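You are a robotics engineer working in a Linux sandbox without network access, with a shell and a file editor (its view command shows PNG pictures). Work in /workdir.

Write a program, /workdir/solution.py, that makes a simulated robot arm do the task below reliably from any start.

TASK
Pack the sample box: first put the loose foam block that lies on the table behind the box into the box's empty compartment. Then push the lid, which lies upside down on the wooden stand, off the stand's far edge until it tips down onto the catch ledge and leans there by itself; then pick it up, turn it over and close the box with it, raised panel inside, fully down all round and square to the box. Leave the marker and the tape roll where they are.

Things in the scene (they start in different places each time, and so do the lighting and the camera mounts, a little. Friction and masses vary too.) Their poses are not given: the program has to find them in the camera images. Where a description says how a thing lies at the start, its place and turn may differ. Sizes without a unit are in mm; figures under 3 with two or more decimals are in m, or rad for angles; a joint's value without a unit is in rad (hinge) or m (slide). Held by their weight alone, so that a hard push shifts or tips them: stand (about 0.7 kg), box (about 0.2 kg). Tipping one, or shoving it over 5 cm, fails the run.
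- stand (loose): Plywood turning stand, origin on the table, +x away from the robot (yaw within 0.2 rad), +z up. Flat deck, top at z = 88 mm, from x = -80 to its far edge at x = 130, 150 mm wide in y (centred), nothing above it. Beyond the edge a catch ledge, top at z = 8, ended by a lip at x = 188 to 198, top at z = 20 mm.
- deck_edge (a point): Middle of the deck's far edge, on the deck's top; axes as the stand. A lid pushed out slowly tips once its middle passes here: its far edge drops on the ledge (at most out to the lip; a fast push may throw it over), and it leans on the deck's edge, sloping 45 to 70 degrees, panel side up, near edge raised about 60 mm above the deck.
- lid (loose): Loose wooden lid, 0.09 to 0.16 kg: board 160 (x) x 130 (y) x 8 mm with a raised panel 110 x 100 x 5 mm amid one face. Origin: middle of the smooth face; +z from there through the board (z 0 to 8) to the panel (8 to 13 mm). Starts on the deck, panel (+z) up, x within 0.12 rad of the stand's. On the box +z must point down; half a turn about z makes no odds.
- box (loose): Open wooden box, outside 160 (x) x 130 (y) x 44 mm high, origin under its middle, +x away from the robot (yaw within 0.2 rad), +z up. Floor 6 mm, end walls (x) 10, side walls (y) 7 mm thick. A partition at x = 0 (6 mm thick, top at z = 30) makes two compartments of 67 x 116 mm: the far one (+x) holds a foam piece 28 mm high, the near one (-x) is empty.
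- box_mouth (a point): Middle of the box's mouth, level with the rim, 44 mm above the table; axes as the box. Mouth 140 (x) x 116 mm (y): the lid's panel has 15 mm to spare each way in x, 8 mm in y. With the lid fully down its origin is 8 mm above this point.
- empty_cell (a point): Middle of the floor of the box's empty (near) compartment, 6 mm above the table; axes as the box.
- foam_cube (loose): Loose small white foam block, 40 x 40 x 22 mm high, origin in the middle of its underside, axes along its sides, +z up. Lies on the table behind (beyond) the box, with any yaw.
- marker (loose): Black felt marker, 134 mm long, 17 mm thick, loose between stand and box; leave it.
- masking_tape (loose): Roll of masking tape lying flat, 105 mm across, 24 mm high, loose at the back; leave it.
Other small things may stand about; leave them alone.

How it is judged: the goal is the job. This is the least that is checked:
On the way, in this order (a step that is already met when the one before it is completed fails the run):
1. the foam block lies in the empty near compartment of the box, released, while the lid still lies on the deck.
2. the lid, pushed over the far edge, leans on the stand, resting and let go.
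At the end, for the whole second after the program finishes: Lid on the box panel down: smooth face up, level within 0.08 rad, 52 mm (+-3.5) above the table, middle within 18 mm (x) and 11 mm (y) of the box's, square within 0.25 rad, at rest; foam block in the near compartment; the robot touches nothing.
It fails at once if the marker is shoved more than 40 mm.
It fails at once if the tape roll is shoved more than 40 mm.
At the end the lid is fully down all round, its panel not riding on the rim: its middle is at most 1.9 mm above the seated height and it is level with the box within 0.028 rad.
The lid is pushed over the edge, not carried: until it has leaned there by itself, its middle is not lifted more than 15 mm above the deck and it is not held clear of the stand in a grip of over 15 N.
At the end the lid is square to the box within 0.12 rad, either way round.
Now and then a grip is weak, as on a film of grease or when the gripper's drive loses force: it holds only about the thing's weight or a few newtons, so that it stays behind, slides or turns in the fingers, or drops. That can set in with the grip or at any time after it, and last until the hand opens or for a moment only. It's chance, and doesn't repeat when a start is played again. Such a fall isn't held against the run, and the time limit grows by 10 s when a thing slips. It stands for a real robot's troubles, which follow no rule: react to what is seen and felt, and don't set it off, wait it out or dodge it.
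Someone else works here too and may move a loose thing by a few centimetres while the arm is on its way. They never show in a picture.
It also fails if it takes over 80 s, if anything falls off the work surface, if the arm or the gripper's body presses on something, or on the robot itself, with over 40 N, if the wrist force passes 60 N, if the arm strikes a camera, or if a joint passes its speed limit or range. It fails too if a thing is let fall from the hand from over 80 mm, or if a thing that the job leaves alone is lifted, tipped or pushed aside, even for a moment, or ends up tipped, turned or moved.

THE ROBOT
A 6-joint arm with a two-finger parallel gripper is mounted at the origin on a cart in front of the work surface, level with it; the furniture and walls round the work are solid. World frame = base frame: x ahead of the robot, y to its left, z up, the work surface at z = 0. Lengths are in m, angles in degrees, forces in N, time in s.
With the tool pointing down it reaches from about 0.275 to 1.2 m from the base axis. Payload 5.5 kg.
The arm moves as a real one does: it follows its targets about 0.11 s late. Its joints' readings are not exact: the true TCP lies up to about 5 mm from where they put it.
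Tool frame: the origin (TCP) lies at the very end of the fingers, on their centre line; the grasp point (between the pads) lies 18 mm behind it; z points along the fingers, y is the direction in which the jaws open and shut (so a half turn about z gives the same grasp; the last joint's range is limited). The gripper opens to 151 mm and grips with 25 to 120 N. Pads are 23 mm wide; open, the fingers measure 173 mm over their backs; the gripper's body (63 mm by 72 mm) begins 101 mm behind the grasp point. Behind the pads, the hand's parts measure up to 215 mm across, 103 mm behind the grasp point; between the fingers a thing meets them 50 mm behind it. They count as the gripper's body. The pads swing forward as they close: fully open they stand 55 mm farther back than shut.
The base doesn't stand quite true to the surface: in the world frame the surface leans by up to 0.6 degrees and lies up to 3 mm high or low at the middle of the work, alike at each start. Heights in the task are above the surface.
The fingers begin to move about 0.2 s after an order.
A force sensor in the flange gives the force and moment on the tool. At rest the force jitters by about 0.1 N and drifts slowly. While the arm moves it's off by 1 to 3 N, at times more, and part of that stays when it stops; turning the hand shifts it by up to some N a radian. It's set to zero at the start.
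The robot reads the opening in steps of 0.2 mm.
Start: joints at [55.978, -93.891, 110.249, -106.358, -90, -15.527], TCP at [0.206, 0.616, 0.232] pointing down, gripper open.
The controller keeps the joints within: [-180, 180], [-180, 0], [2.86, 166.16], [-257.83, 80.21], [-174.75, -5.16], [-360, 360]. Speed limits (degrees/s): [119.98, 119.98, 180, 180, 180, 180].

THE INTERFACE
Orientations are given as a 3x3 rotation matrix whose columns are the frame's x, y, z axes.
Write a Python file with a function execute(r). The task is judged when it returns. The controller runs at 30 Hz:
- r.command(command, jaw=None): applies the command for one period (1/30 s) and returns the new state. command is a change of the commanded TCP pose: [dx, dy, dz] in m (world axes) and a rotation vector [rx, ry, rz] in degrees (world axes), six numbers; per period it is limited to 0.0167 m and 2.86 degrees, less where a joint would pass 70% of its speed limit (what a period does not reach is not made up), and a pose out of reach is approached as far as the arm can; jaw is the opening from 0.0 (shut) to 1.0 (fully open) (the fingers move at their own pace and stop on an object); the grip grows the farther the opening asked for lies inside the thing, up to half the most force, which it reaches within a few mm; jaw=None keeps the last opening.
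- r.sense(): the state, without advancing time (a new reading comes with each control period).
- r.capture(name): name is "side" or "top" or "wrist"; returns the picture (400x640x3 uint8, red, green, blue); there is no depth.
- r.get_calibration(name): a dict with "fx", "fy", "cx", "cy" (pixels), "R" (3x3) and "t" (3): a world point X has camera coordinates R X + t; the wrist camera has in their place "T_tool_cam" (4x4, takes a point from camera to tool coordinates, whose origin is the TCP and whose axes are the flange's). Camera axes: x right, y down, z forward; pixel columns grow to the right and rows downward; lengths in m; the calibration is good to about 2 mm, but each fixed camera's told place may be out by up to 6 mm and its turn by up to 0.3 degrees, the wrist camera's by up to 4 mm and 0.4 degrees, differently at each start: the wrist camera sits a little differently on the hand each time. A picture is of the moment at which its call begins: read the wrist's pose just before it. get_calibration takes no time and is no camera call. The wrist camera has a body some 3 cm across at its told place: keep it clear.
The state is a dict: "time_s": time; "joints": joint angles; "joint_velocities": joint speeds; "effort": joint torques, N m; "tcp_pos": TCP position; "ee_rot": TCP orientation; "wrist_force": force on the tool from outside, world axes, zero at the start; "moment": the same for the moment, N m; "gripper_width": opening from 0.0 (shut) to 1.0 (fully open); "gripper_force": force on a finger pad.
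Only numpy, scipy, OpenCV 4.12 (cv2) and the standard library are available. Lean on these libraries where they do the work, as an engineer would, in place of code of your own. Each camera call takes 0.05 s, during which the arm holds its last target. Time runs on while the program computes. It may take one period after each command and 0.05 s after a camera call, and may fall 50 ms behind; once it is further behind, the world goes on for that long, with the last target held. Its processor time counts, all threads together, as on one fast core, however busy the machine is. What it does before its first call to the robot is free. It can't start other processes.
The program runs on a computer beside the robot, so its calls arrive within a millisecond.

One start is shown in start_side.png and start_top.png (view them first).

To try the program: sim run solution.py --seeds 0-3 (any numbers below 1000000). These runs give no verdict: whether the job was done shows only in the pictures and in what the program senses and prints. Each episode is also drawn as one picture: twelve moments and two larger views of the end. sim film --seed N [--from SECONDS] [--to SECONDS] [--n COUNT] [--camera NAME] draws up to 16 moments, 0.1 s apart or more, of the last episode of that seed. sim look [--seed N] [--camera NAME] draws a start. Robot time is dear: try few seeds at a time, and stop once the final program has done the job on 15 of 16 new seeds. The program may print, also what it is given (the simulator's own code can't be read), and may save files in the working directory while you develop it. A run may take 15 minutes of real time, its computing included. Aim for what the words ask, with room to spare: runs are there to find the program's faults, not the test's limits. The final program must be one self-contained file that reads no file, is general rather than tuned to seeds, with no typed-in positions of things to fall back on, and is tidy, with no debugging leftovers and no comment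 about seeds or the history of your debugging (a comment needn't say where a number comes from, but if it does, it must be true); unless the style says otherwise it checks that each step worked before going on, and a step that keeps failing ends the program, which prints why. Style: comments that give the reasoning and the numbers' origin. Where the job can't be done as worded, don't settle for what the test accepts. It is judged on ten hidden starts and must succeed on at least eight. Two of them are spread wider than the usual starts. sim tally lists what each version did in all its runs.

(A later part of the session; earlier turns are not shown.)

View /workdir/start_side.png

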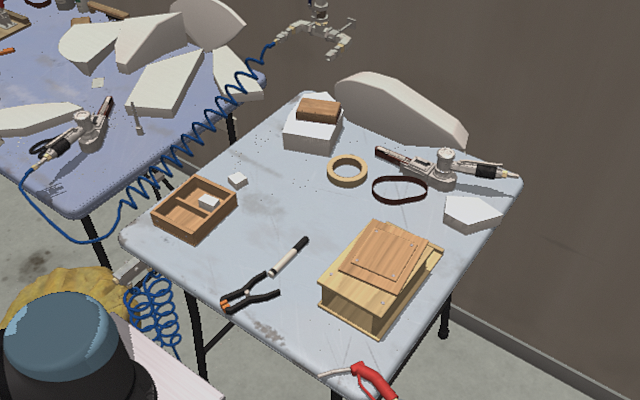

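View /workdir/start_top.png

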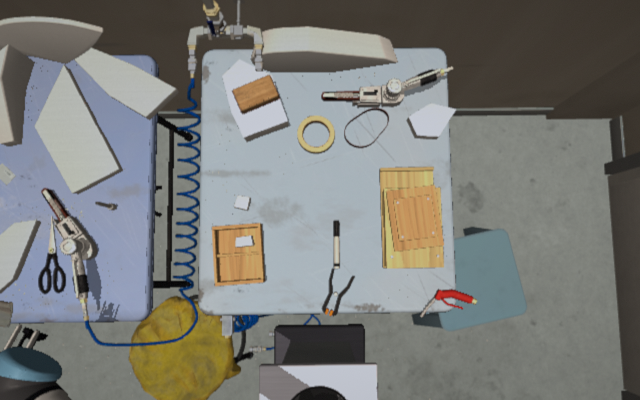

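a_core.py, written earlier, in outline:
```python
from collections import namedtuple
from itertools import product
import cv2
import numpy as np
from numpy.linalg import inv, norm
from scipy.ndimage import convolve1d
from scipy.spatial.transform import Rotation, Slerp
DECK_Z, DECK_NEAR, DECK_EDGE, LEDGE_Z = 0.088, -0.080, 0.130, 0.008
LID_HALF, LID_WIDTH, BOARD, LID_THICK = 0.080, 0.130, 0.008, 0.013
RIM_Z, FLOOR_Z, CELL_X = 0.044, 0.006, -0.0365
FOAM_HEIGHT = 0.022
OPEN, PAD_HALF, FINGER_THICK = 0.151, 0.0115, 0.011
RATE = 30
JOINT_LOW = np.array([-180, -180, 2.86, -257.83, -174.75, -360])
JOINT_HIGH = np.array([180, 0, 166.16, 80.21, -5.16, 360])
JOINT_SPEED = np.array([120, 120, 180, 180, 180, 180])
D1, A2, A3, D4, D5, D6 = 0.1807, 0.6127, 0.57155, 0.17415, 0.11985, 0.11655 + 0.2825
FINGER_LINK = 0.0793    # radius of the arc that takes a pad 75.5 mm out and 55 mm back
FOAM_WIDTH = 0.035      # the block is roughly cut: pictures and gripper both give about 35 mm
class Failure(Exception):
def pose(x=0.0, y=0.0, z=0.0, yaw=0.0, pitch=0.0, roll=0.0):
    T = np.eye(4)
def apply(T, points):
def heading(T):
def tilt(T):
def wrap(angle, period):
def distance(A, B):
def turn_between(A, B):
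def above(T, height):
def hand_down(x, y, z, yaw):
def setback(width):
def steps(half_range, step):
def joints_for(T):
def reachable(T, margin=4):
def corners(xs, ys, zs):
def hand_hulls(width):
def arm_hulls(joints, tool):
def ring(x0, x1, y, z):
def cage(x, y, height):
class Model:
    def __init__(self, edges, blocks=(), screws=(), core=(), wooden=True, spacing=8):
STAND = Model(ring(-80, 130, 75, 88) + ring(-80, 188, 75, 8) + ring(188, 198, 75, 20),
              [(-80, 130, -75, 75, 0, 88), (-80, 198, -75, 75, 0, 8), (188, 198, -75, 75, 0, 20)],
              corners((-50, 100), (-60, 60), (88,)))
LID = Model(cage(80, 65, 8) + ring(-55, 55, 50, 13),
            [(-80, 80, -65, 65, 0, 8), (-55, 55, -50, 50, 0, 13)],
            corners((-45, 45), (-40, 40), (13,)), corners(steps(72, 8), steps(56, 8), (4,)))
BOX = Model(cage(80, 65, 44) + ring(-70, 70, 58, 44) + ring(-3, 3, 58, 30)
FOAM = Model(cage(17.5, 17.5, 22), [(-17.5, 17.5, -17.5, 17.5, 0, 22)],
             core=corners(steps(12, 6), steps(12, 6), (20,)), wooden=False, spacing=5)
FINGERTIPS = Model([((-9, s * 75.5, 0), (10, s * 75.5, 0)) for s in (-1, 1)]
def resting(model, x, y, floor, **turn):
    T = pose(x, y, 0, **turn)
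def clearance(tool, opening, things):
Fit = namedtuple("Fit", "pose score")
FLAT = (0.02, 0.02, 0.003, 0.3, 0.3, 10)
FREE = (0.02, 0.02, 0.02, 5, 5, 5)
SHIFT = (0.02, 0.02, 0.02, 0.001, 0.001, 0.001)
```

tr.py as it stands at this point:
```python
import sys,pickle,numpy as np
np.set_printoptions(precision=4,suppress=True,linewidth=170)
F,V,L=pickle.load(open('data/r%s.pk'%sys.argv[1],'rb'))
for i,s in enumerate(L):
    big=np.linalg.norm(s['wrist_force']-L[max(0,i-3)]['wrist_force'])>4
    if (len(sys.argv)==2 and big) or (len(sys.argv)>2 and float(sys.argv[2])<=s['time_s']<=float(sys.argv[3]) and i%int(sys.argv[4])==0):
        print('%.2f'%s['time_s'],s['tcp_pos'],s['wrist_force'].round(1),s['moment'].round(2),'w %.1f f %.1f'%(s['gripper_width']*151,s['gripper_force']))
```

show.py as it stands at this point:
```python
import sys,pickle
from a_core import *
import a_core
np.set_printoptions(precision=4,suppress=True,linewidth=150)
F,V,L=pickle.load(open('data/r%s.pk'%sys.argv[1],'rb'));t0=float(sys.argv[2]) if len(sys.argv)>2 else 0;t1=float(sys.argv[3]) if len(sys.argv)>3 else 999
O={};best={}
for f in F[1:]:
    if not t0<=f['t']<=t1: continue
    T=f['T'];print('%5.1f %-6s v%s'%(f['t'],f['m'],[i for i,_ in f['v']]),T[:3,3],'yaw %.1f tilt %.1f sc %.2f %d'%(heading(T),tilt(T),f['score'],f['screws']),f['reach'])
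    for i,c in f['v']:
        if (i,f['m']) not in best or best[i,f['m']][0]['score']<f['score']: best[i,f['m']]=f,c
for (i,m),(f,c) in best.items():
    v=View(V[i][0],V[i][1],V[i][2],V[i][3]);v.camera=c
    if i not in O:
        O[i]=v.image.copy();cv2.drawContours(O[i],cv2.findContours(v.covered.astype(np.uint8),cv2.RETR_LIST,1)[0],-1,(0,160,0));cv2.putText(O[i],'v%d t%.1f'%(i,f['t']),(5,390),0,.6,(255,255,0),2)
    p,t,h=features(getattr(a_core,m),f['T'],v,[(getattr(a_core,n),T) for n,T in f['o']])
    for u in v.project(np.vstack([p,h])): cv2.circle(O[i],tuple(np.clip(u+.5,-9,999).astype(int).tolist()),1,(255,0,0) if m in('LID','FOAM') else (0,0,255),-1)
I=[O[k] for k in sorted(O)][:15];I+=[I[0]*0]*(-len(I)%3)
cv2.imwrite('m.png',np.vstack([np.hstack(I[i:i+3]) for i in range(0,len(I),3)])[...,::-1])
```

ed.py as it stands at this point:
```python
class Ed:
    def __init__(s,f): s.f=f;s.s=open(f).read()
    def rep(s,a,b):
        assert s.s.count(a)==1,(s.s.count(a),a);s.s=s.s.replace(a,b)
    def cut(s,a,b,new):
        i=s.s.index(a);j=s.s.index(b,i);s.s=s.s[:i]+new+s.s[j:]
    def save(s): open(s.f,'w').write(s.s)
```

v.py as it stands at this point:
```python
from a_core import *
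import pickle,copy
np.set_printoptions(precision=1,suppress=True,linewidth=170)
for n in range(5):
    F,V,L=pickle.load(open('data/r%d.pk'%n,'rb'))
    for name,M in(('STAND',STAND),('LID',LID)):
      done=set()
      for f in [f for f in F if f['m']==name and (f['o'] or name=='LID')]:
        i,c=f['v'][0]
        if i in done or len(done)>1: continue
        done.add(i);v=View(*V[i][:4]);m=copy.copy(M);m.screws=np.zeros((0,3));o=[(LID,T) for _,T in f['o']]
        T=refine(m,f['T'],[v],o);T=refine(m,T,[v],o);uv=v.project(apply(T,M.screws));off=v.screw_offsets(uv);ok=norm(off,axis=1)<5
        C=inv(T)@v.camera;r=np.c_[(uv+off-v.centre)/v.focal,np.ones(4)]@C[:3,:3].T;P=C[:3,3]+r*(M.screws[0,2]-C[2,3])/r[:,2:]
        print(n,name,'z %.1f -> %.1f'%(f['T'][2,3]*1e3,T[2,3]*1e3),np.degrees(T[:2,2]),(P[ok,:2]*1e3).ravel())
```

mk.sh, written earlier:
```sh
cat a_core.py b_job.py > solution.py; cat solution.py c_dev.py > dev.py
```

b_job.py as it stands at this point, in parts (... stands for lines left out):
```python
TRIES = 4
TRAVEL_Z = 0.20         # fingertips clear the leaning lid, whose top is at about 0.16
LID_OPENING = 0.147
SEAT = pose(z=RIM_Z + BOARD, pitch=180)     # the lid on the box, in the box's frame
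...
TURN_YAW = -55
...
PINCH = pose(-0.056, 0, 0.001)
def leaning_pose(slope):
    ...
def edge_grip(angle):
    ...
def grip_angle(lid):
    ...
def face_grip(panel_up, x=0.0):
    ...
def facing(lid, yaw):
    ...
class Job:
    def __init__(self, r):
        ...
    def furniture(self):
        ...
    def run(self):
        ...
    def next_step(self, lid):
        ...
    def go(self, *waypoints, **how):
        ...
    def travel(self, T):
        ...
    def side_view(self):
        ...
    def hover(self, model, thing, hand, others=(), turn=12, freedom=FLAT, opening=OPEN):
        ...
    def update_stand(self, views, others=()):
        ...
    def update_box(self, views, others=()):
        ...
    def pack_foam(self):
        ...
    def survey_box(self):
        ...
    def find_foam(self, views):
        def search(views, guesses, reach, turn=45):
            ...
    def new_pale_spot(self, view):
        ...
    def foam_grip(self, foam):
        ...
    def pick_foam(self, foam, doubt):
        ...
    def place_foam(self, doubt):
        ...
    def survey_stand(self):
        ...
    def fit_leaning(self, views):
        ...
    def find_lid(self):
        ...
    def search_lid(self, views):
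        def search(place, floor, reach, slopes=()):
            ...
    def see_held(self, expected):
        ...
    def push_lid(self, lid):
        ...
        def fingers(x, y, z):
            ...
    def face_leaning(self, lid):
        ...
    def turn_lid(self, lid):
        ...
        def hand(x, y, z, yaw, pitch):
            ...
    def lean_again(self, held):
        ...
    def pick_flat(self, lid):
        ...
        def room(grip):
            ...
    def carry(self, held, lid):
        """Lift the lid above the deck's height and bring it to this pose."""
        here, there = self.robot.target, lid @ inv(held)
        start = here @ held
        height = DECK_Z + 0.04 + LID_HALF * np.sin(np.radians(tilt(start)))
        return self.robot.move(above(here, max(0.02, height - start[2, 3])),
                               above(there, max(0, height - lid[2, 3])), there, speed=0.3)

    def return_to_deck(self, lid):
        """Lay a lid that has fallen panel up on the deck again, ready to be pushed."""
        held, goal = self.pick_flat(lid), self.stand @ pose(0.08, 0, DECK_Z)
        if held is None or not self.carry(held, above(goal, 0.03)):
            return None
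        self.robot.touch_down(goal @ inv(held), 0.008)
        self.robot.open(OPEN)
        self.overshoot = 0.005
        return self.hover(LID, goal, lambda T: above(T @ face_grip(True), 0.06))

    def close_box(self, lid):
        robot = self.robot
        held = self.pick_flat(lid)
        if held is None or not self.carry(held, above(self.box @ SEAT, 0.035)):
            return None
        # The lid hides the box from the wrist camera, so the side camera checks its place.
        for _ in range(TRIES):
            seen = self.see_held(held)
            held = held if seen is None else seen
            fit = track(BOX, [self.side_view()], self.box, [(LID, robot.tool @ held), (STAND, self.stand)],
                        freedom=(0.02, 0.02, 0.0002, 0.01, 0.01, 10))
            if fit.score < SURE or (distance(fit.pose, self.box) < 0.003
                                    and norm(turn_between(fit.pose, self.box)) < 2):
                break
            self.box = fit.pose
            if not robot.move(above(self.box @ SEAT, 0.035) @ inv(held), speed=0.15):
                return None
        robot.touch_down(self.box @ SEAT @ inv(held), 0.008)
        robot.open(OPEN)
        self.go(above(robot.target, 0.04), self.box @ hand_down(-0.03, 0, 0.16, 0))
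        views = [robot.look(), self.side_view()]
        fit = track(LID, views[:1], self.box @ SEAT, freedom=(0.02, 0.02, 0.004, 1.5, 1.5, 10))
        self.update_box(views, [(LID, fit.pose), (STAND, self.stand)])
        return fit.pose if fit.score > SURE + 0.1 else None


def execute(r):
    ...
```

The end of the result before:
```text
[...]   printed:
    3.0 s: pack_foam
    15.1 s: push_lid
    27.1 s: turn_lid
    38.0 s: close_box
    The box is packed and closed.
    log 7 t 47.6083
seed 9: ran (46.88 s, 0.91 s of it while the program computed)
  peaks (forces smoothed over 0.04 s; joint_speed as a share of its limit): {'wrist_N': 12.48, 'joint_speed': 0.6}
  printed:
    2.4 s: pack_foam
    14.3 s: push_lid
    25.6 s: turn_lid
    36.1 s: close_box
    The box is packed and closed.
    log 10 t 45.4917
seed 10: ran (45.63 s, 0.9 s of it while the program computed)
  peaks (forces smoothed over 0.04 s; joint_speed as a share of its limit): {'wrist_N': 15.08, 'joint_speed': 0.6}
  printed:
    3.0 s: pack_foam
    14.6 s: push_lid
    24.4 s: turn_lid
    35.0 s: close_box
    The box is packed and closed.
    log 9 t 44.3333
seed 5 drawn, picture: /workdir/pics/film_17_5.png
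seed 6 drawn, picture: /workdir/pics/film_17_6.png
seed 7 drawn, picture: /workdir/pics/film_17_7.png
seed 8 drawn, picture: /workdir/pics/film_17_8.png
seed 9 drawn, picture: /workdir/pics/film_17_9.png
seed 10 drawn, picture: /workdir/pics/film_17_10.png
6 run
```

```bash
cd /workdir; cat > ev.py <<'E'
import sys,pickle,numpy as np
from a_core import *
for n in sys.argv[1:]:
    F,V,L=pickle.load(open('data/r%s.pk'%n,'rb'));print('== log',n)
    f=np.array([s['gripper_force'] for s in L]);w=np.array([s['gripper_width']*151 for s in L]);t=np.array([s['time_s'] for s in L])
    on=np.flatnonzero(np.diff((f>25).astype(int)));print(' grips',[('%.1f-%.1f'%(t[a],t[b]),'%.1f/%.1f'%(w[min(b+5,len(w)-1)],f[min(b+5,len(w)-1)])) for a,b in zip(on[::2],on[1::2])])
    q=np.array([s['joints'] for s in L]);print(' q',q.min(0).round(),q.max(0).round())
    for m in('BOX','STAND','FOAM','LID'):
        B={}
        for x in F:
            if x['m']==m and (x['v'][0][0] not in B or x['score']>B[x['v'][0][0]]['score']):B[x['v'][0][0]]=x
        X=list(B.values())
        if X:print(' ',m,' '.join('%.2f'%x['score']+('(%d)'%(1e3*distance(x['T'],X[0]['T'])) if m in('BOX','STAND') else '') for x in X))
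    try:
        b=[x for x in F if x['m']=='BOX'][-2]['T'];l=[x for x in F if x['m']=='LID'][-2]['T'];o=inv(b)@l;print('  final',(o[:3,3]*1e3).round(1),round(heading(o),1),round(tilt(o),1))
    except Exception: pass
E
python3 ev.py 5 6 7 8 9 10; python3 tr.py 8 38.8 40.6 2; python3 show.py 8 25 60
```

View /workdir/m.png

```text
== log 5
 grips [('6.9-11.3', '50.9/0.0'), ('27.6-33.8', '148.3/0.0'), ('38.7-43.8', '147.6/0.0')]
 q [ -46. -120.  110. -223. -102. -220.] [ 56. -74. 163. -76. -61. -16.]
  BOX 0.80(0) 0.82(7) 0.82(0) 0.81(0) 0.77(0) 0.83(0)
  STAND 0.87(0) 0.79(1) 0.88(2)
  FOAM 0.68 0.62 0.52 0.68
  LID 0.83 0.75 0.76 0.72 0.69 0.66 0.64 0.76 0.80
  final [-0.1 -0.8 50.4] -0.1 179.8
== log 6
 grips [('6.7-11.4', '50.9/0.0'), ('29.1-36.0', '148.3/0.0'), ('40.9-45.7', '147.8/0.0')]
 q [ -33. -118.  110. -225.  -96. -209.] [ 56. -72. 163. -74. -62. -16.]
  BOX 0.77(0) 0.80(11) 0.81(1) 0.77(0) 0.72(0) 0.78(0)
  STAND 0.88(0) 0.80(2) 0.82(2) 0.84(2)
  FOAM 0.69 0.56 0.53 0.60
  LID 0.78 0.81 0.73 0.73 0.71 0.68 0.64 0.65 0.72 0.72
  final [-1.2 -0.7 53.4] -0.2 179.2
== log 7
 grips [('6.8-11.5', '38.1/0.9'), ('29.6-36.2', '148.5/0.0'), ('41.1-41.5', '129.5/24.0')]
 q [ -43. -119.  110. -230. -106. -244.] [ 56. -72. 163. -71. -60. -16.]
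  BOX 0.75(0) 0.73(3) 0.76(0) 0.78(0) 0.69(0) 0.73(0)
  STAND 0.84(0) 0.76(2) 0.83(1) 0.80(3)
  FOAM 0.67 0.60 0.55 0.66
  LID 0.80 0.84 0.72 0.71 0.70 0.67 0.67 0.65 0.73 0.72
  final [-5.8 -0.9 52.2] -0.2 178.9
== log 8
 grips [('6.8-11.7', '50.9/0.0'), ('28.1-34.4', '148.3/0.0'), ('39.3-39.6', '129.9/5.6'), ('46.2-51.7', '147.6/0.0')]
 q [ -53. -126.  105. -210.  -90. -240.] [ 56. -64. 163. -66. -69. -16.]
  BOX 0.73(0) 0.77(10) 0.80(1) 0.75(0) 0.82(3) 0.70(0) 0.70(0) 0.78(0)
  STAND 0.82(0) 0.79(2) 0.86(1) 0.83(1)
  FOAM 0.73 0.54 0.48 0.72
  LID 0.75 0.82 0.77 0.74 0.65 0.64 0.62 0.72 0.61 0.68 0.71 0.75
  final [-1.  -0.3 52. ] 0.2 178.7
== log 9
 grips [('6.8-11.3', '50.9/0.0'), ('27.0-33.2', '148.3/0.0'), ('38.2-43.0', '147.6/0.0')]
 q [ -48. -122.  105. -230.  -92. -236.] [ 56. -65. 161. -68. -62. -16.]
  BOX 0.75(0) 0.74(14) 0.76(1) 0.77(0) 0.72(0) 0.79(0)
  STAND 0.77(0) 0.79(1) 0.85(1)
  FOAM 0.73 0.61 0.52 0.72
  LID 0.85 0.75 0.68 0.72 0.66 0.59 0.55 0.74 0.78
  final [-0.6 -0.6 51.8] -0.3 179.1
== log 10
 grips [('6.1-10.9', '50.9/0.0'), ('28.2-34.5', '148.3/0.0'), ('39.3-44.1', '147.6/0.0')]
 q [ -68. -107.   86. -197.  -96. -243.] [ 56. -54. 158. -59. -36. -16.]
  BOX 0.75(0) 0.80(13) 0.79(0) 0.77(0) 0.66(0) 0.76(0)
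  STAND 0.84(0) 0.78(0) 0.83(4) 0.82(4)
  FOAM 0.73 0.57 0.50 0.65
  LID 0.88 0.83 0.73 0.73 0.71 0.70 0.71 0.67 0.72 0.74
  final [-4.4 -1.5 52.6] -0.1 179.5
38.83 [0.5072 0.0968 0.0502] [-2.   1.9  0.5] [ 0.01  0.1  -0.01] w 146.9 f 0.0
38.90 [0.5074 0.0968 0.0529] [-2.6  1.7 -0.3] [ 0.02  0.1  -0.01] w 143.2 f 0.0
38.97 [0.5073 0.0968 0.0547] [-3.   1.4 -1. ] [ 0.02  0.11 -0.03] w 139.2 f 0.0
39.03 [0.5073 0.0968 0.0561] [-2.4  1.5 -0.3] [ 0.01  0.1  -0.02] w 137.2 f 0.0
39.10 [0.5072 0.0968 0.0574] [-2.4  2.  -0.2] [ 0.02  0.09 -0.  ] w 135.7 f 0.0
39.17 [0.5072 0.0968 0.0587] [-2.4  1.8  0.1] [ 0.02  0.1  -0.  ] w 133.9 f 0.0
39.23 [0.5072 0.0968 0.0599] [-2.7  1.5 -0.3] [0.02 0.11 0.  ] w 132.3 f 0.0
39.30 [0.5072 0.0968 0.061 ] [-2.4  1.9 -1. ] [ 0.1  -0.05 -0.02] w 130.6 f 0.3
39.37 [0.5072 0.0968 0.0621] [-2.8  1.8 -1. ] [ 0.01  0.12 -0.02] w 129.2 f 36.2
39.43 [0.5072 0.0968 0.0628] [-2.6  1.5 -1.2] [ 0.01  0.15 -0.01] w 128.1 f 81.7
39.50 [0.5073 0.0968 0.0631] [-1.6  1.6 -0.2] [-0.02 -0.2  -0.01] w 127.7 f 99.1
39.57 [0.5073 0.0968 0.0631] [-1.8  1.6 -0.4] [ 0.02 -0.2  -0.01] w 127.7 f 99.1
39.63 [0.5071 0.0968 0.063 ] [-2.7  1.6 -1.2] [ 0.02  0.11 -0.02] w 129.9 f 12.0
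39.70 [0.507  0.0968 0.0632] [-2.5  1.4 -1. ] [ 0.11 -0.01 -0.  ] w 129.9 f 6.1
39.77 [0.5069 0.0967 0.0645] [-2.1  1.4 -0.9] [ 0.19 -0.05 -0.01] w 129.9 f 5.6
39.83 [0.5066 0.0957 0.0675] [-1.7  2.7 -1.1] [ 0.33 -0.11 -0.03] w 129.9 f 3.7
39.90 [0.5057 0.0925 0.0721] [-1.9  2.7  0.7] [ 0.22 -0.03 -0.02] w 125.9 f 0.4
39.97 [0.5037 0.0859 0.0773] [-2.9  2.4  0.9] [ 0.16  0.1  -0.01] w 125.0 f 0.0
40.03 [0.5019 0.0794 0.0811] [-3.3 -1.   1.9] [-0.31  0.18 -0.02] w 125.0 f 0.0
40.10 [0.5012 0.0771 0.0824] [-2.8  1.   0.2] [-0.09  0.12 -0.02] w 125.0 f 0.0
40.17 [0.5009 0.0765 0.0826] [-2.6  1.8 -0.2] [-0.01  0.11 -0.03] w 125.0 f 0.0
40.23 [0.5007 0.0764 0.0826] [-2.6  1.7  0. ] [ 0.02  0.1  -0.02] w 125.0 f 0.0
40.30 [0.5007 0.0764 0.0826] [-2.8  1.7 -0.1] [ 0.02  0.1  -0.01] w 125.0 f 0.0
40.37 [0.5006 0.0764 0.0826] [-2.6  1.9 -0.1] [ 0.02  0.1  -0.02] w 125.0 f 0.0
40.43 [0.5006 0.0764 0.0826] [-2.5  1.6 -0.3] [ 0.02  0.1  -0.02] w 125.0 f 0.0
40.50 [0.5006 0.0764 0.0826] [-2.7  1.6 -0.1] [ 0.03  0.11 -0.02] w 133.7 f 0.0
40.57 [0.5006 0.0764 0.0826] [-2.4  1.9 -0.2] [ 0.02  0.1  -0.02] w 142.3 f 0.0
 25.5 STAND  v[12, 13] [ 0.4698  0.0972 -0.0003] yaw 4.4 tilt 0.7 sc 0.86 0 0.004
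 25.6 STAND  v[12, 13] [ 0.4698  0.0973 -0.0003] yaw 4.3 tilt 0.7 sc 0.86 0 0.06
 25.6 LID    v[12] [0.6044 0.1047 0.0795] yaw 4.1 tilt 61.3 sc 0.77 0 (0.002, 0.04)
 30.7 LID    v[14] [ 0.0212 -0.0525 -0.0001] yaw -82.2 tilt 89.9 sc 0.72 0 0.002
 30.8 LID    v[14] [ 0.0218 -0.0536 -0.0001] yaw -102.8 tilt 89.9 sc 0.74 0 0.02
 32.1 LID    v[15] [ 0.0213 -0.0526 -0.0002] yaw -40.9 tilt 89.9 sc 0.65 0 0.002
 32.1 LID    v[15] [ 0.0214 -0.0526 -0.0002] yaw -40.7 tilt 89.9 sc 0.65 0 0.02
 36.2 LID    v[16] [0.5077 0.0963 0.1021] yaw -50.9 tilt 179.4 sc 0.63 0 0.004
 36.2 LID    v[16] [0.5077 0.0963 0.1022] yaw -50.9 tilt 179.4 sc 0.64 0 0.06
 37.0 LID    v[17] [0.5067 0.0968 0.1005] yaw -50.8 tilt 179.4 sc 0.62 0 0.004
 37.0 LID    v[17] [0.5067 0.0968 0.1004] yaw -50.9 tilt 179.4 sc 0.62 0 0.06
 42.2 STAND  v[18, 19] [ 0.4697  0.0967 -0.0003] yaw 4.5 tilt 0.8 sc 0.83 0 0.004
 42.3 STAND  v[18, 19] [ 0.4697  0.0967 -0.0003] yaw 4.5 tilt 0.8 sc 0.83 0 0.06
 42.3 BOX    v[18, 19] [ 0.4157 -0.2004 -0.0004] yaw 7.5 tilt 0.3 sc 0.82 0 0.004
 42.4 BOX    v[18, 19] [ 0.4156 -0.2004 -0.0006] yaw 7.6 tilt 0.3 sc 0.82 0 0.06
 42.4 LID    v[18, 19] [0.6111 0.1026 0.0693] yaw 3.4 tilt 47.6 sc 0.45 0 (0.002, 0.04)
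 42.5 LID    v[18] [0.5061 0.094  0.0934] yaw -50.2 tilt 0.0 sc 0.52 0 (0.1, 0.07)
 42.5 LID    v[18, 19] [0.5056 0.0942 0.0956] yaw -50.3 tilt 0.1 sc 0.58 0 0.004
 42.6 LID    v[18, 19] [0.5056 0.0944 0.1045] yaw -50.5 tilt 180.0 sc 0.72 0 0.004
 43.9 LID    v[20] [0.5052 0.0956 0.1009] yaw -50.3 tilt 179.9 sc 0.61 0 0.004
 43.9 LID    v[20] [0.5052 0.0956 0.1009] yaw -50.3 tilt 179.9 sc 0.61 0 0.06
 48.4 LID    v[21] [ 0.0002 -0.008  -0.0001] yaw -89.3 tilt 90.0 sc 0.68 0 0.002
 48.4 LID    v[21] [ 0.0001 -0.0083 -0.0001] yaw -99.9 tilt 90.0 sc 0.68 0 0.02
 48.5 BOX    v[22] [ 0.4126 -0.1999 -0.0004] yaw 8.3 tilt 0.3 sc 0.70 0 0.004
 48.5 BOX    v[22] [ 0.4126 -0.1999 -0.0004] yaw 8.3 tilt 0.3 sc 0.70 0 0.06
 49.1 LID    v[23] [ 0.0002 -0.008   0.    ] yaw -88.0 tilt 90.0 sc 0.71 0 0.002
 49.1 LID    v[23] [ 0.0001 -0.0083  0.    ] yaw -90.6 tilt 90.0 sc 0.70 0 0.02
 49.2 BOX    v[24] [ 0.4128 -0.2007 -0.0004] yaw 8.0 tilt 0.3 sc 0.70 0 0.004
 49.2 BOX    v[24] [ 0.4128 -0.2007 -0.0004] yaw 8.0 tilt 0.3 sc 0.70 0 0.06
 53.0 LID    v[25] [ 0.411  -0.2007  0.0527] yaw 8.0 tilt 178.4 sc 0.75 0 0.004
 53.0 LID    v[25] [ 0.411  -0.2006  0.0527] yaw 8.0 tilt 178.4 sc 0.75 0 0.06
 53.0 BOX    v[25, 26] [ 0.4122 -0.2002  0.0007] yaw 7.8 tilt 0.3 sc 0.77 0 0.004
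 53.0 BOX    v[25, 26] [ 0.4122 -0.2003  0.0007] yaw 7.8 tilt 0.3 sc 0.78 0 0.06
```

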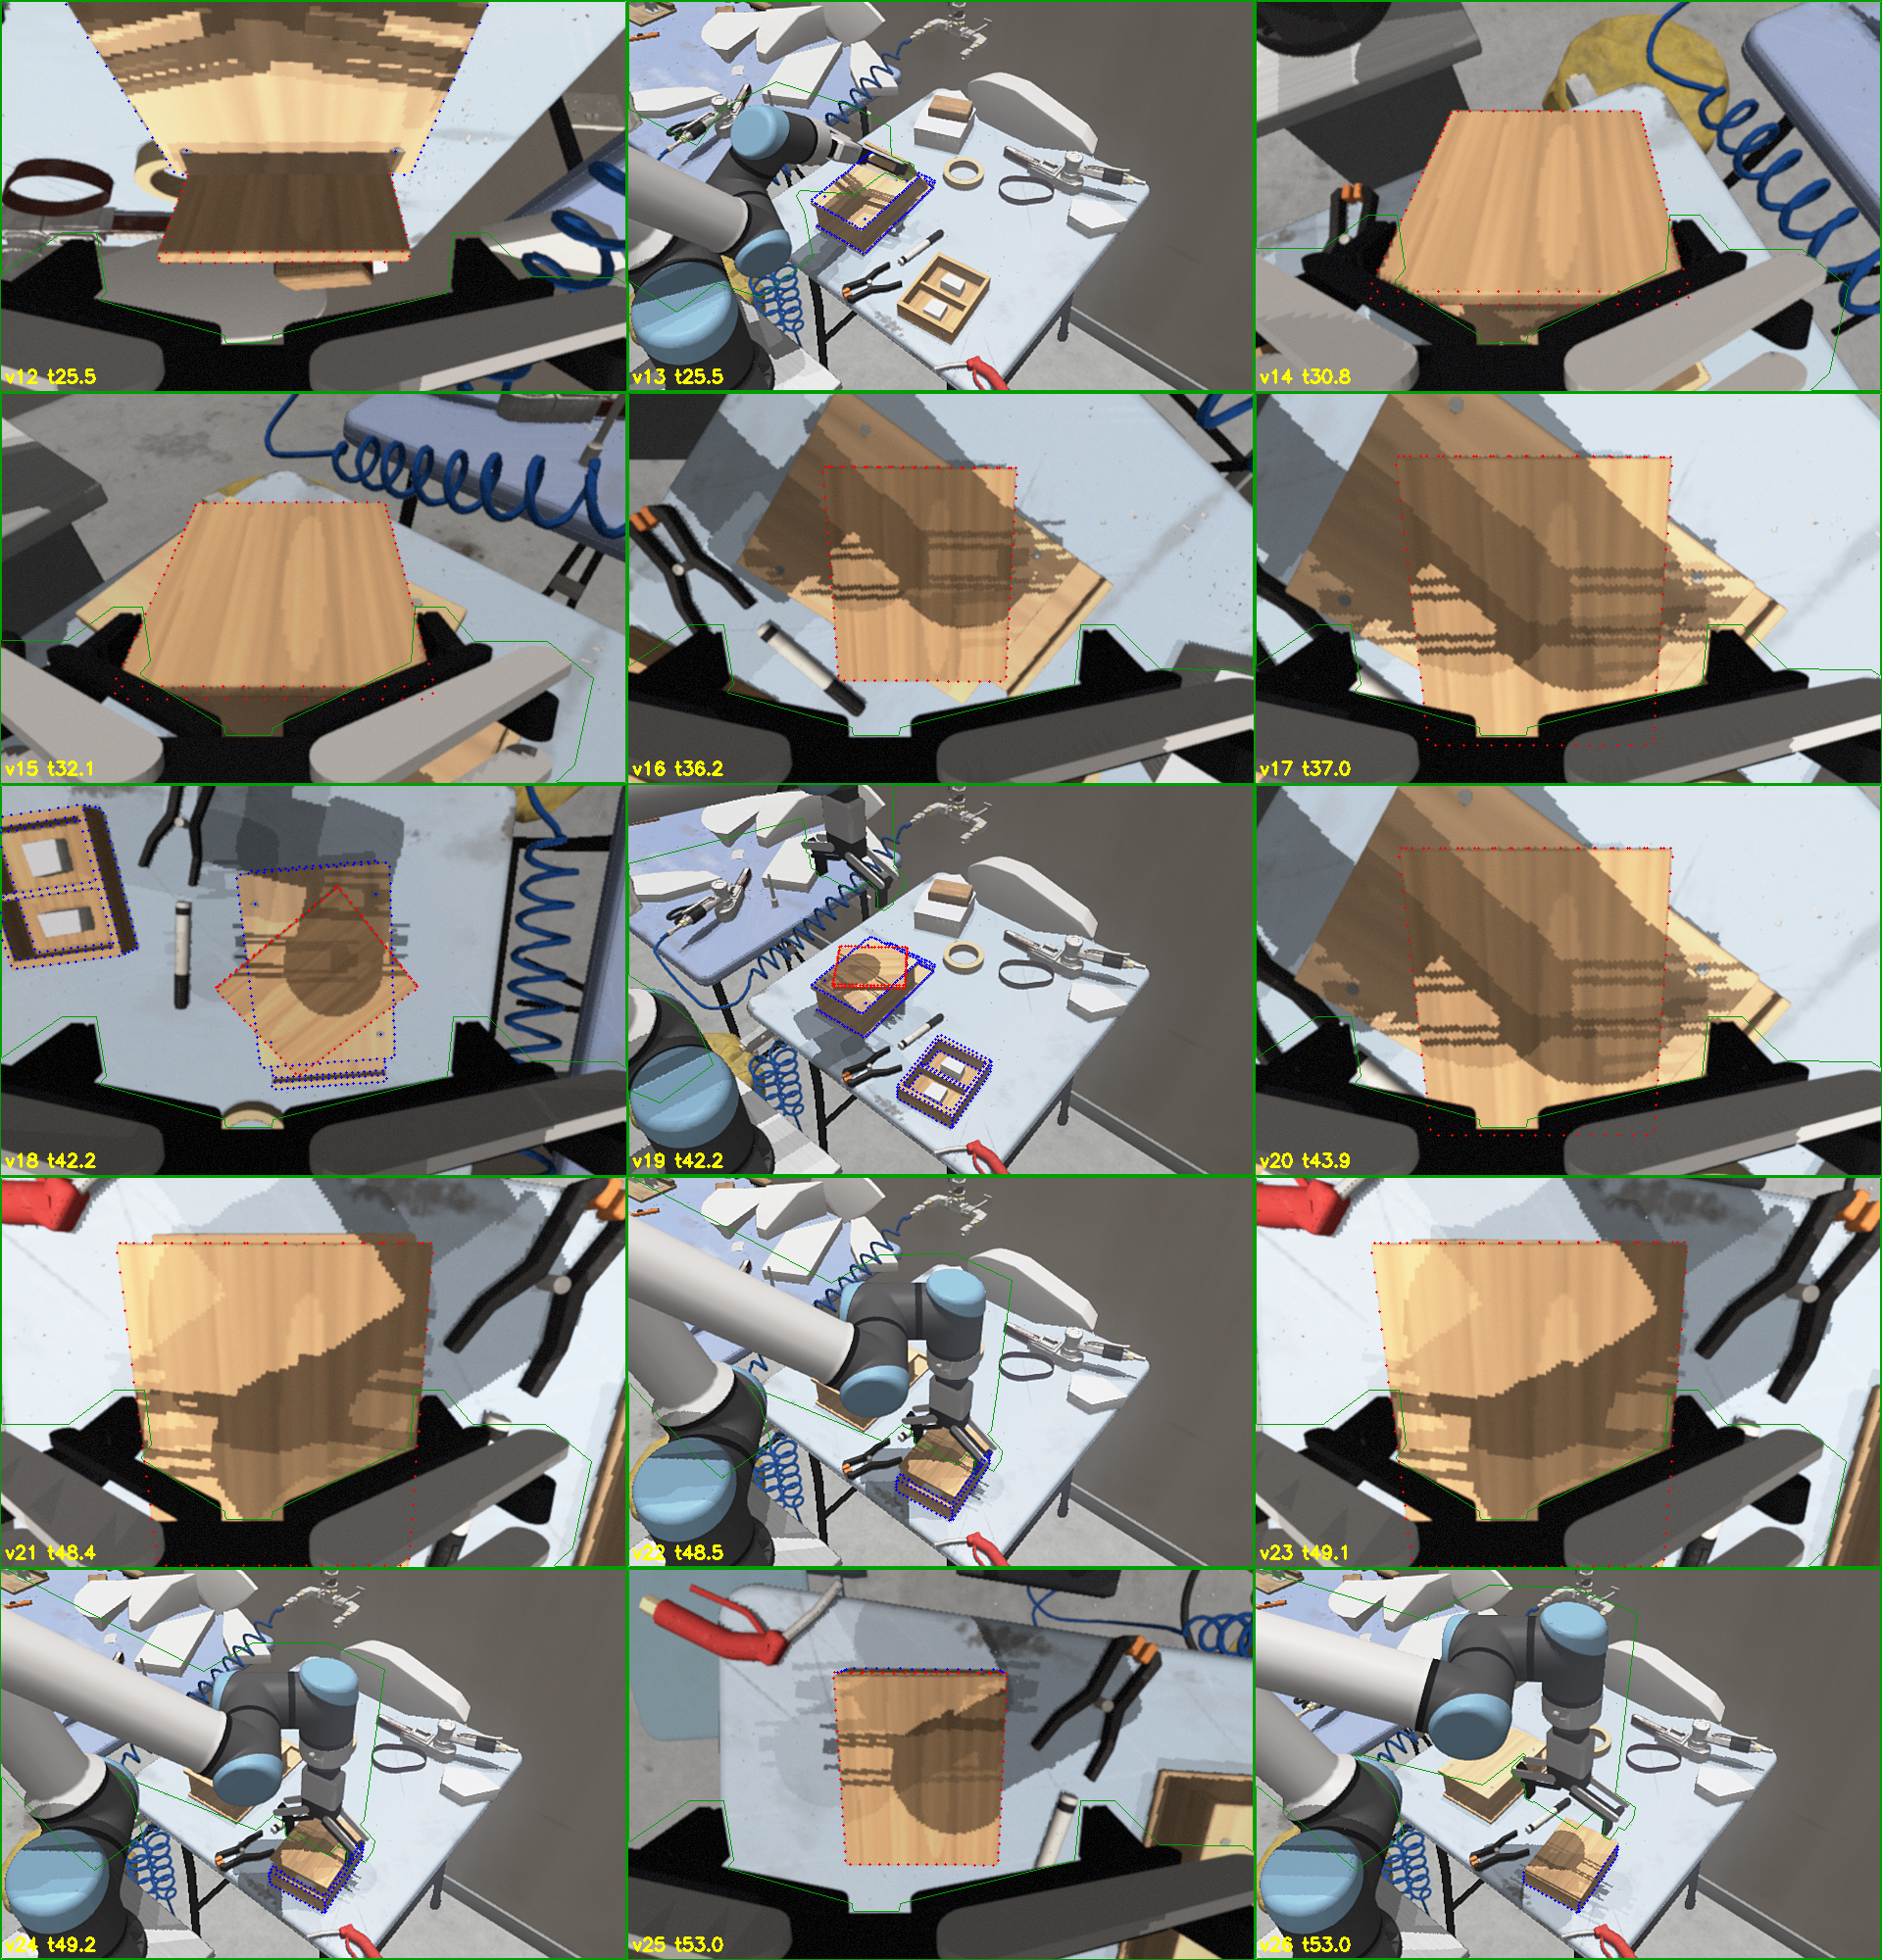

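```bash
cd /workdir; python3 - <<'E'
from ed import Ed
e=Ed('b_job.py')
e.cut('        self.go(above(robot.target, 0.04), self.box @ hand_down(-0.03','        self.update_box(views, [(LID, fit','''        # From beside a corner two of the box's walls show under the lid.
        aside = -np.copysign(0.13, self.box[1, 3])
        self.go(above(robot.target, 0.12), self.box @ hand_down(-0.055, aside, 0.21, 0))
        views = [robot.look(), self.side_view()]
        fit = track(LID, views, self.box @ SEAT, freedom=(0.02, 0.02, 0.004, 1, 1, 10))
''')
e.cut('''        here, there = self.robot.target, lid @''','    def return_to_deck','''        robot, there = self.robot, lid @ inv(held)
        here, start = robot.target, robot.target @ held
        # A short lift shows whether the grip holds while the lid can still be put back.
        if not robot.move(above(here, 0.015), speed=0.08, ramp=0.3, firm=True):
            if not robot.lost_grip:
                robot.touch_down(here, 0.008)
            return False
        height = DECK_Z + 0.035 + LID_HALF * np.sin(np.radians(tilt(start)))
        return robot.move(above(here, max(0.015, height - start[2, 3])),
                          above(there, max(0, height - lid[2, 3])), there, speed=0.3)

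''')
e.save()
E
cat > fault.py <<'E'
_S=dict(n=0,on=False,t=None,done=False,k=0)
def _fault(L,jaw):
    if jaw is not None: _S['jaw']=jaw
    if not L or _S['done']: return jaw
    s=L[-1];g=s['gripper_force']>40
    if g and not _S['on']:
        _S['n']+=1
        if _S['n']==_G: _S['t']=s['time_s'];_S['j0']=_S['jaw']
    _S['on']=g
    if _S['t'] is not None and s['time_s']>_S['t']+_D:
        _S['k']+=1
        if _S['k']==1: print('FAULT',_K,s['time_s'],s['tcp_pos'])
        if (_K=='drop' and _S['k']>5) or _S['jaw']>_S['j0']+.04 or (_K=='weak' and max(x['gripper_force'] for x in L[-4:])<.05):
            _S['done']=True;return _S['jaw']
        return _S['jaw']+.08 if _K=='drop' else 129.85/151
    return jaw
E
cat > fr.sh <<'E'
# seed grip delay kind
f=f_$1.py; (cat dev.py fault.py; echo "_G,_D,_K=$2,$3,'$4'") > $f; sim run $f --seeds $1 | grep -v '^1 run\|printed'
E
sh mk.sh; cat > v.py <<'E'
from a_core import *
import pickle,sys
for n in sys.argv[1:]:
    F,V,L=pickle.load(open('data/r%s.pk'%n,'rb'));v=View(*V[1][:4]);o=[]
    for name,M in(('BOX',BOX),('FOAM',FOAM),('STAND',STAND),('LID',LID)):
        T=[f for f in F if f['m']==name and f['score']>.5][1 if name in('FOAM','LID') else 0]['T'];g=locate(M,[v],[T],.06,10);o.append('%s %s %.2f'%(name,((T-g.pose)[:2,3]*1e3).round(),g.score))
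    print(n,*o)
E
python3 v.py 0 1 2 3 4 5 6 7 8 9 10; sh fr.sh 11 2 1.6 weak; sh fr.sh 12 2 1.0 drop; sh fr.sh 13 3 1.5 drop; sh fr.sh 14 1 0.7 drop
```

```text
0 BOX [0. 1.] 0.74 FOAM [-1. -4.] 0.68 STAND [-1. -9.] 0.72 LID [-1. -4.] 0.60
1 BOX [ 12. -12.] 0.79 FOAM [  6. -12.] 0.71 STAND [  5. -14.] 0.76 LID [ 35. -12.] 0.61
2 BOX [ 6. -0.] 0.76 FOAM [ 3. -0.] 0.69 STAND [ 0. -1.] 0.82 LID [-1.  4.] 0.64
3 BOX [-4. -6.] 0.76 FOAM [-5. -7.] 0.70 STAND [-2. -7.] 0.70 LID [-2. -8.] 0.63
4 BOX [  7. -12.] 0.79 FOAM [11. -7.] 0.69 STAND [ 7. -7.] 0.77 LID [ 9. -4.] 0.57
5 BOX [ 3. -7.] 0.78 FOAM [  3. -11.] 0.57 STAND [ 4. -4.] 0.79 LID [ 6. -4.] 0.52
6 BOX [ 9. -7.] 0.77 FOAM [2. 1.] 0.61 STAND [ 5. -2.] 0.84 LID [ 4. 12.] 0.53
7 BOX [ 3. -3.] 0.77 FOAM [ 0. -4.] 0.66 STAND [ 4. -1.] 0.82 LID [ 3. -1.] 0.76
8 BOX [-2. -6.] 0.77 FOAM [-2. -4.] 0.63 STAND [ 1. -4.] 0.73 LID [2. 0.] 0.59
9 BOX [  0. -17.] 0.76 FOAM [-1. -7.] 0.66 STAND [ 2. -7.] 0.72 LID [ 1. -4.] 0.57
10 BOX [ 4. -3.] 0.78 FOAM [-3. -6.] 0.69 STAND [-8. -8.] 0.78 LID [-4. -7.] 0.69
seed 11: ran (47.53 s, 0.89 s of it while the program computed)
  peaks (forces smoothed over 0.04 s; joint_speed as a share of its limit): {'wrist_N': 10.47, 'joint_speed': 0.6}
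    2.4 s: pack_foam
    14.0 s: push_lid
    24.4 s: turn_lid
    FAULT weak 28.725 [ 0.5166 -0.2704  0.1936]
    35.7 s: close_box
    The box is packed and closed.
    log 11 t 46.175
seed 11 drawn, picture: /workdir/pics/film_18_11.png
seed 12: ran (71.91 s, 1.44 s of it while the program computed)
  peaks (forces smoothed over 0.04 s; joint_speed as a share of its limit): {'wrist_N': 19.77, 'joint_speed': 0.6}
    2.4 s: pack_foam
    14.5 s: push_lid
    25.3 s: turn_lid
    FAULT drop 29.0083 [ 0.6412 -0.2553  0.1916]
    29.6 s: the lid has turned in the fingers; leaning it again
    38.2 s: turn_lid
    48.8 s: close_box
    59.0 s: close_box
    The box is packed and closed.
    log 12 t 70.5417
seed 12 drawn, picture: /workdir/pics/film_19_12.png
seed 13: ran (44.05 s, 1.67 s of it while the program computed)
  peaks (forces smoothed over 0.04 s; joint_speed as a share of its limit): {'wrist_N': 11.71, 'joint_speed': 0.6}
    2.4 s: pack_foam
    13.3 s: push_lid
    23.9 s: turn_lid
    FAULT drop 28.5583 [ 0.551  -0.2491  0.197 ]
    29.0 s: the lid is not where it should be; looking for it
    30.7 s: close_box
    The box is packed and closed.
    log 13 t 42.75
seed 13 drawn, picture: /workdir/pics/film_20_13.png
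seed 14: stopped at 90.00 s: out of time (90.0 s, 6.58 s of it while the program computed)
  peaks (forces smoothed over 0.04 s; joint_speed as a share of its limit): {'wrist_N': 28.3, 'joint_speed': 0.6}
    2.3 s: pack_foam
    FAULT drop 6.975 [0.62   0.1765 0.0559]
    9.6 s: pack_foam
    28.7 s: push_lid
    38.8 s: turn_lid
    49.3 s: close_box
    60.2 s: close_box
    65.7 s: the lid is not where it should be; looking for it
    67.5 s: turn_lid
    73.0 s: the lid is not where it should be; looking for it
    74.9 s: close_box
    81.7 s: the lid is not where it should be; looking for it
    83.4 s: turn_lid
    88.4 s: the lid is not where it should be; looking for it
seed 14 drawn, picture: /workdir/pics/film_21_14.png
```

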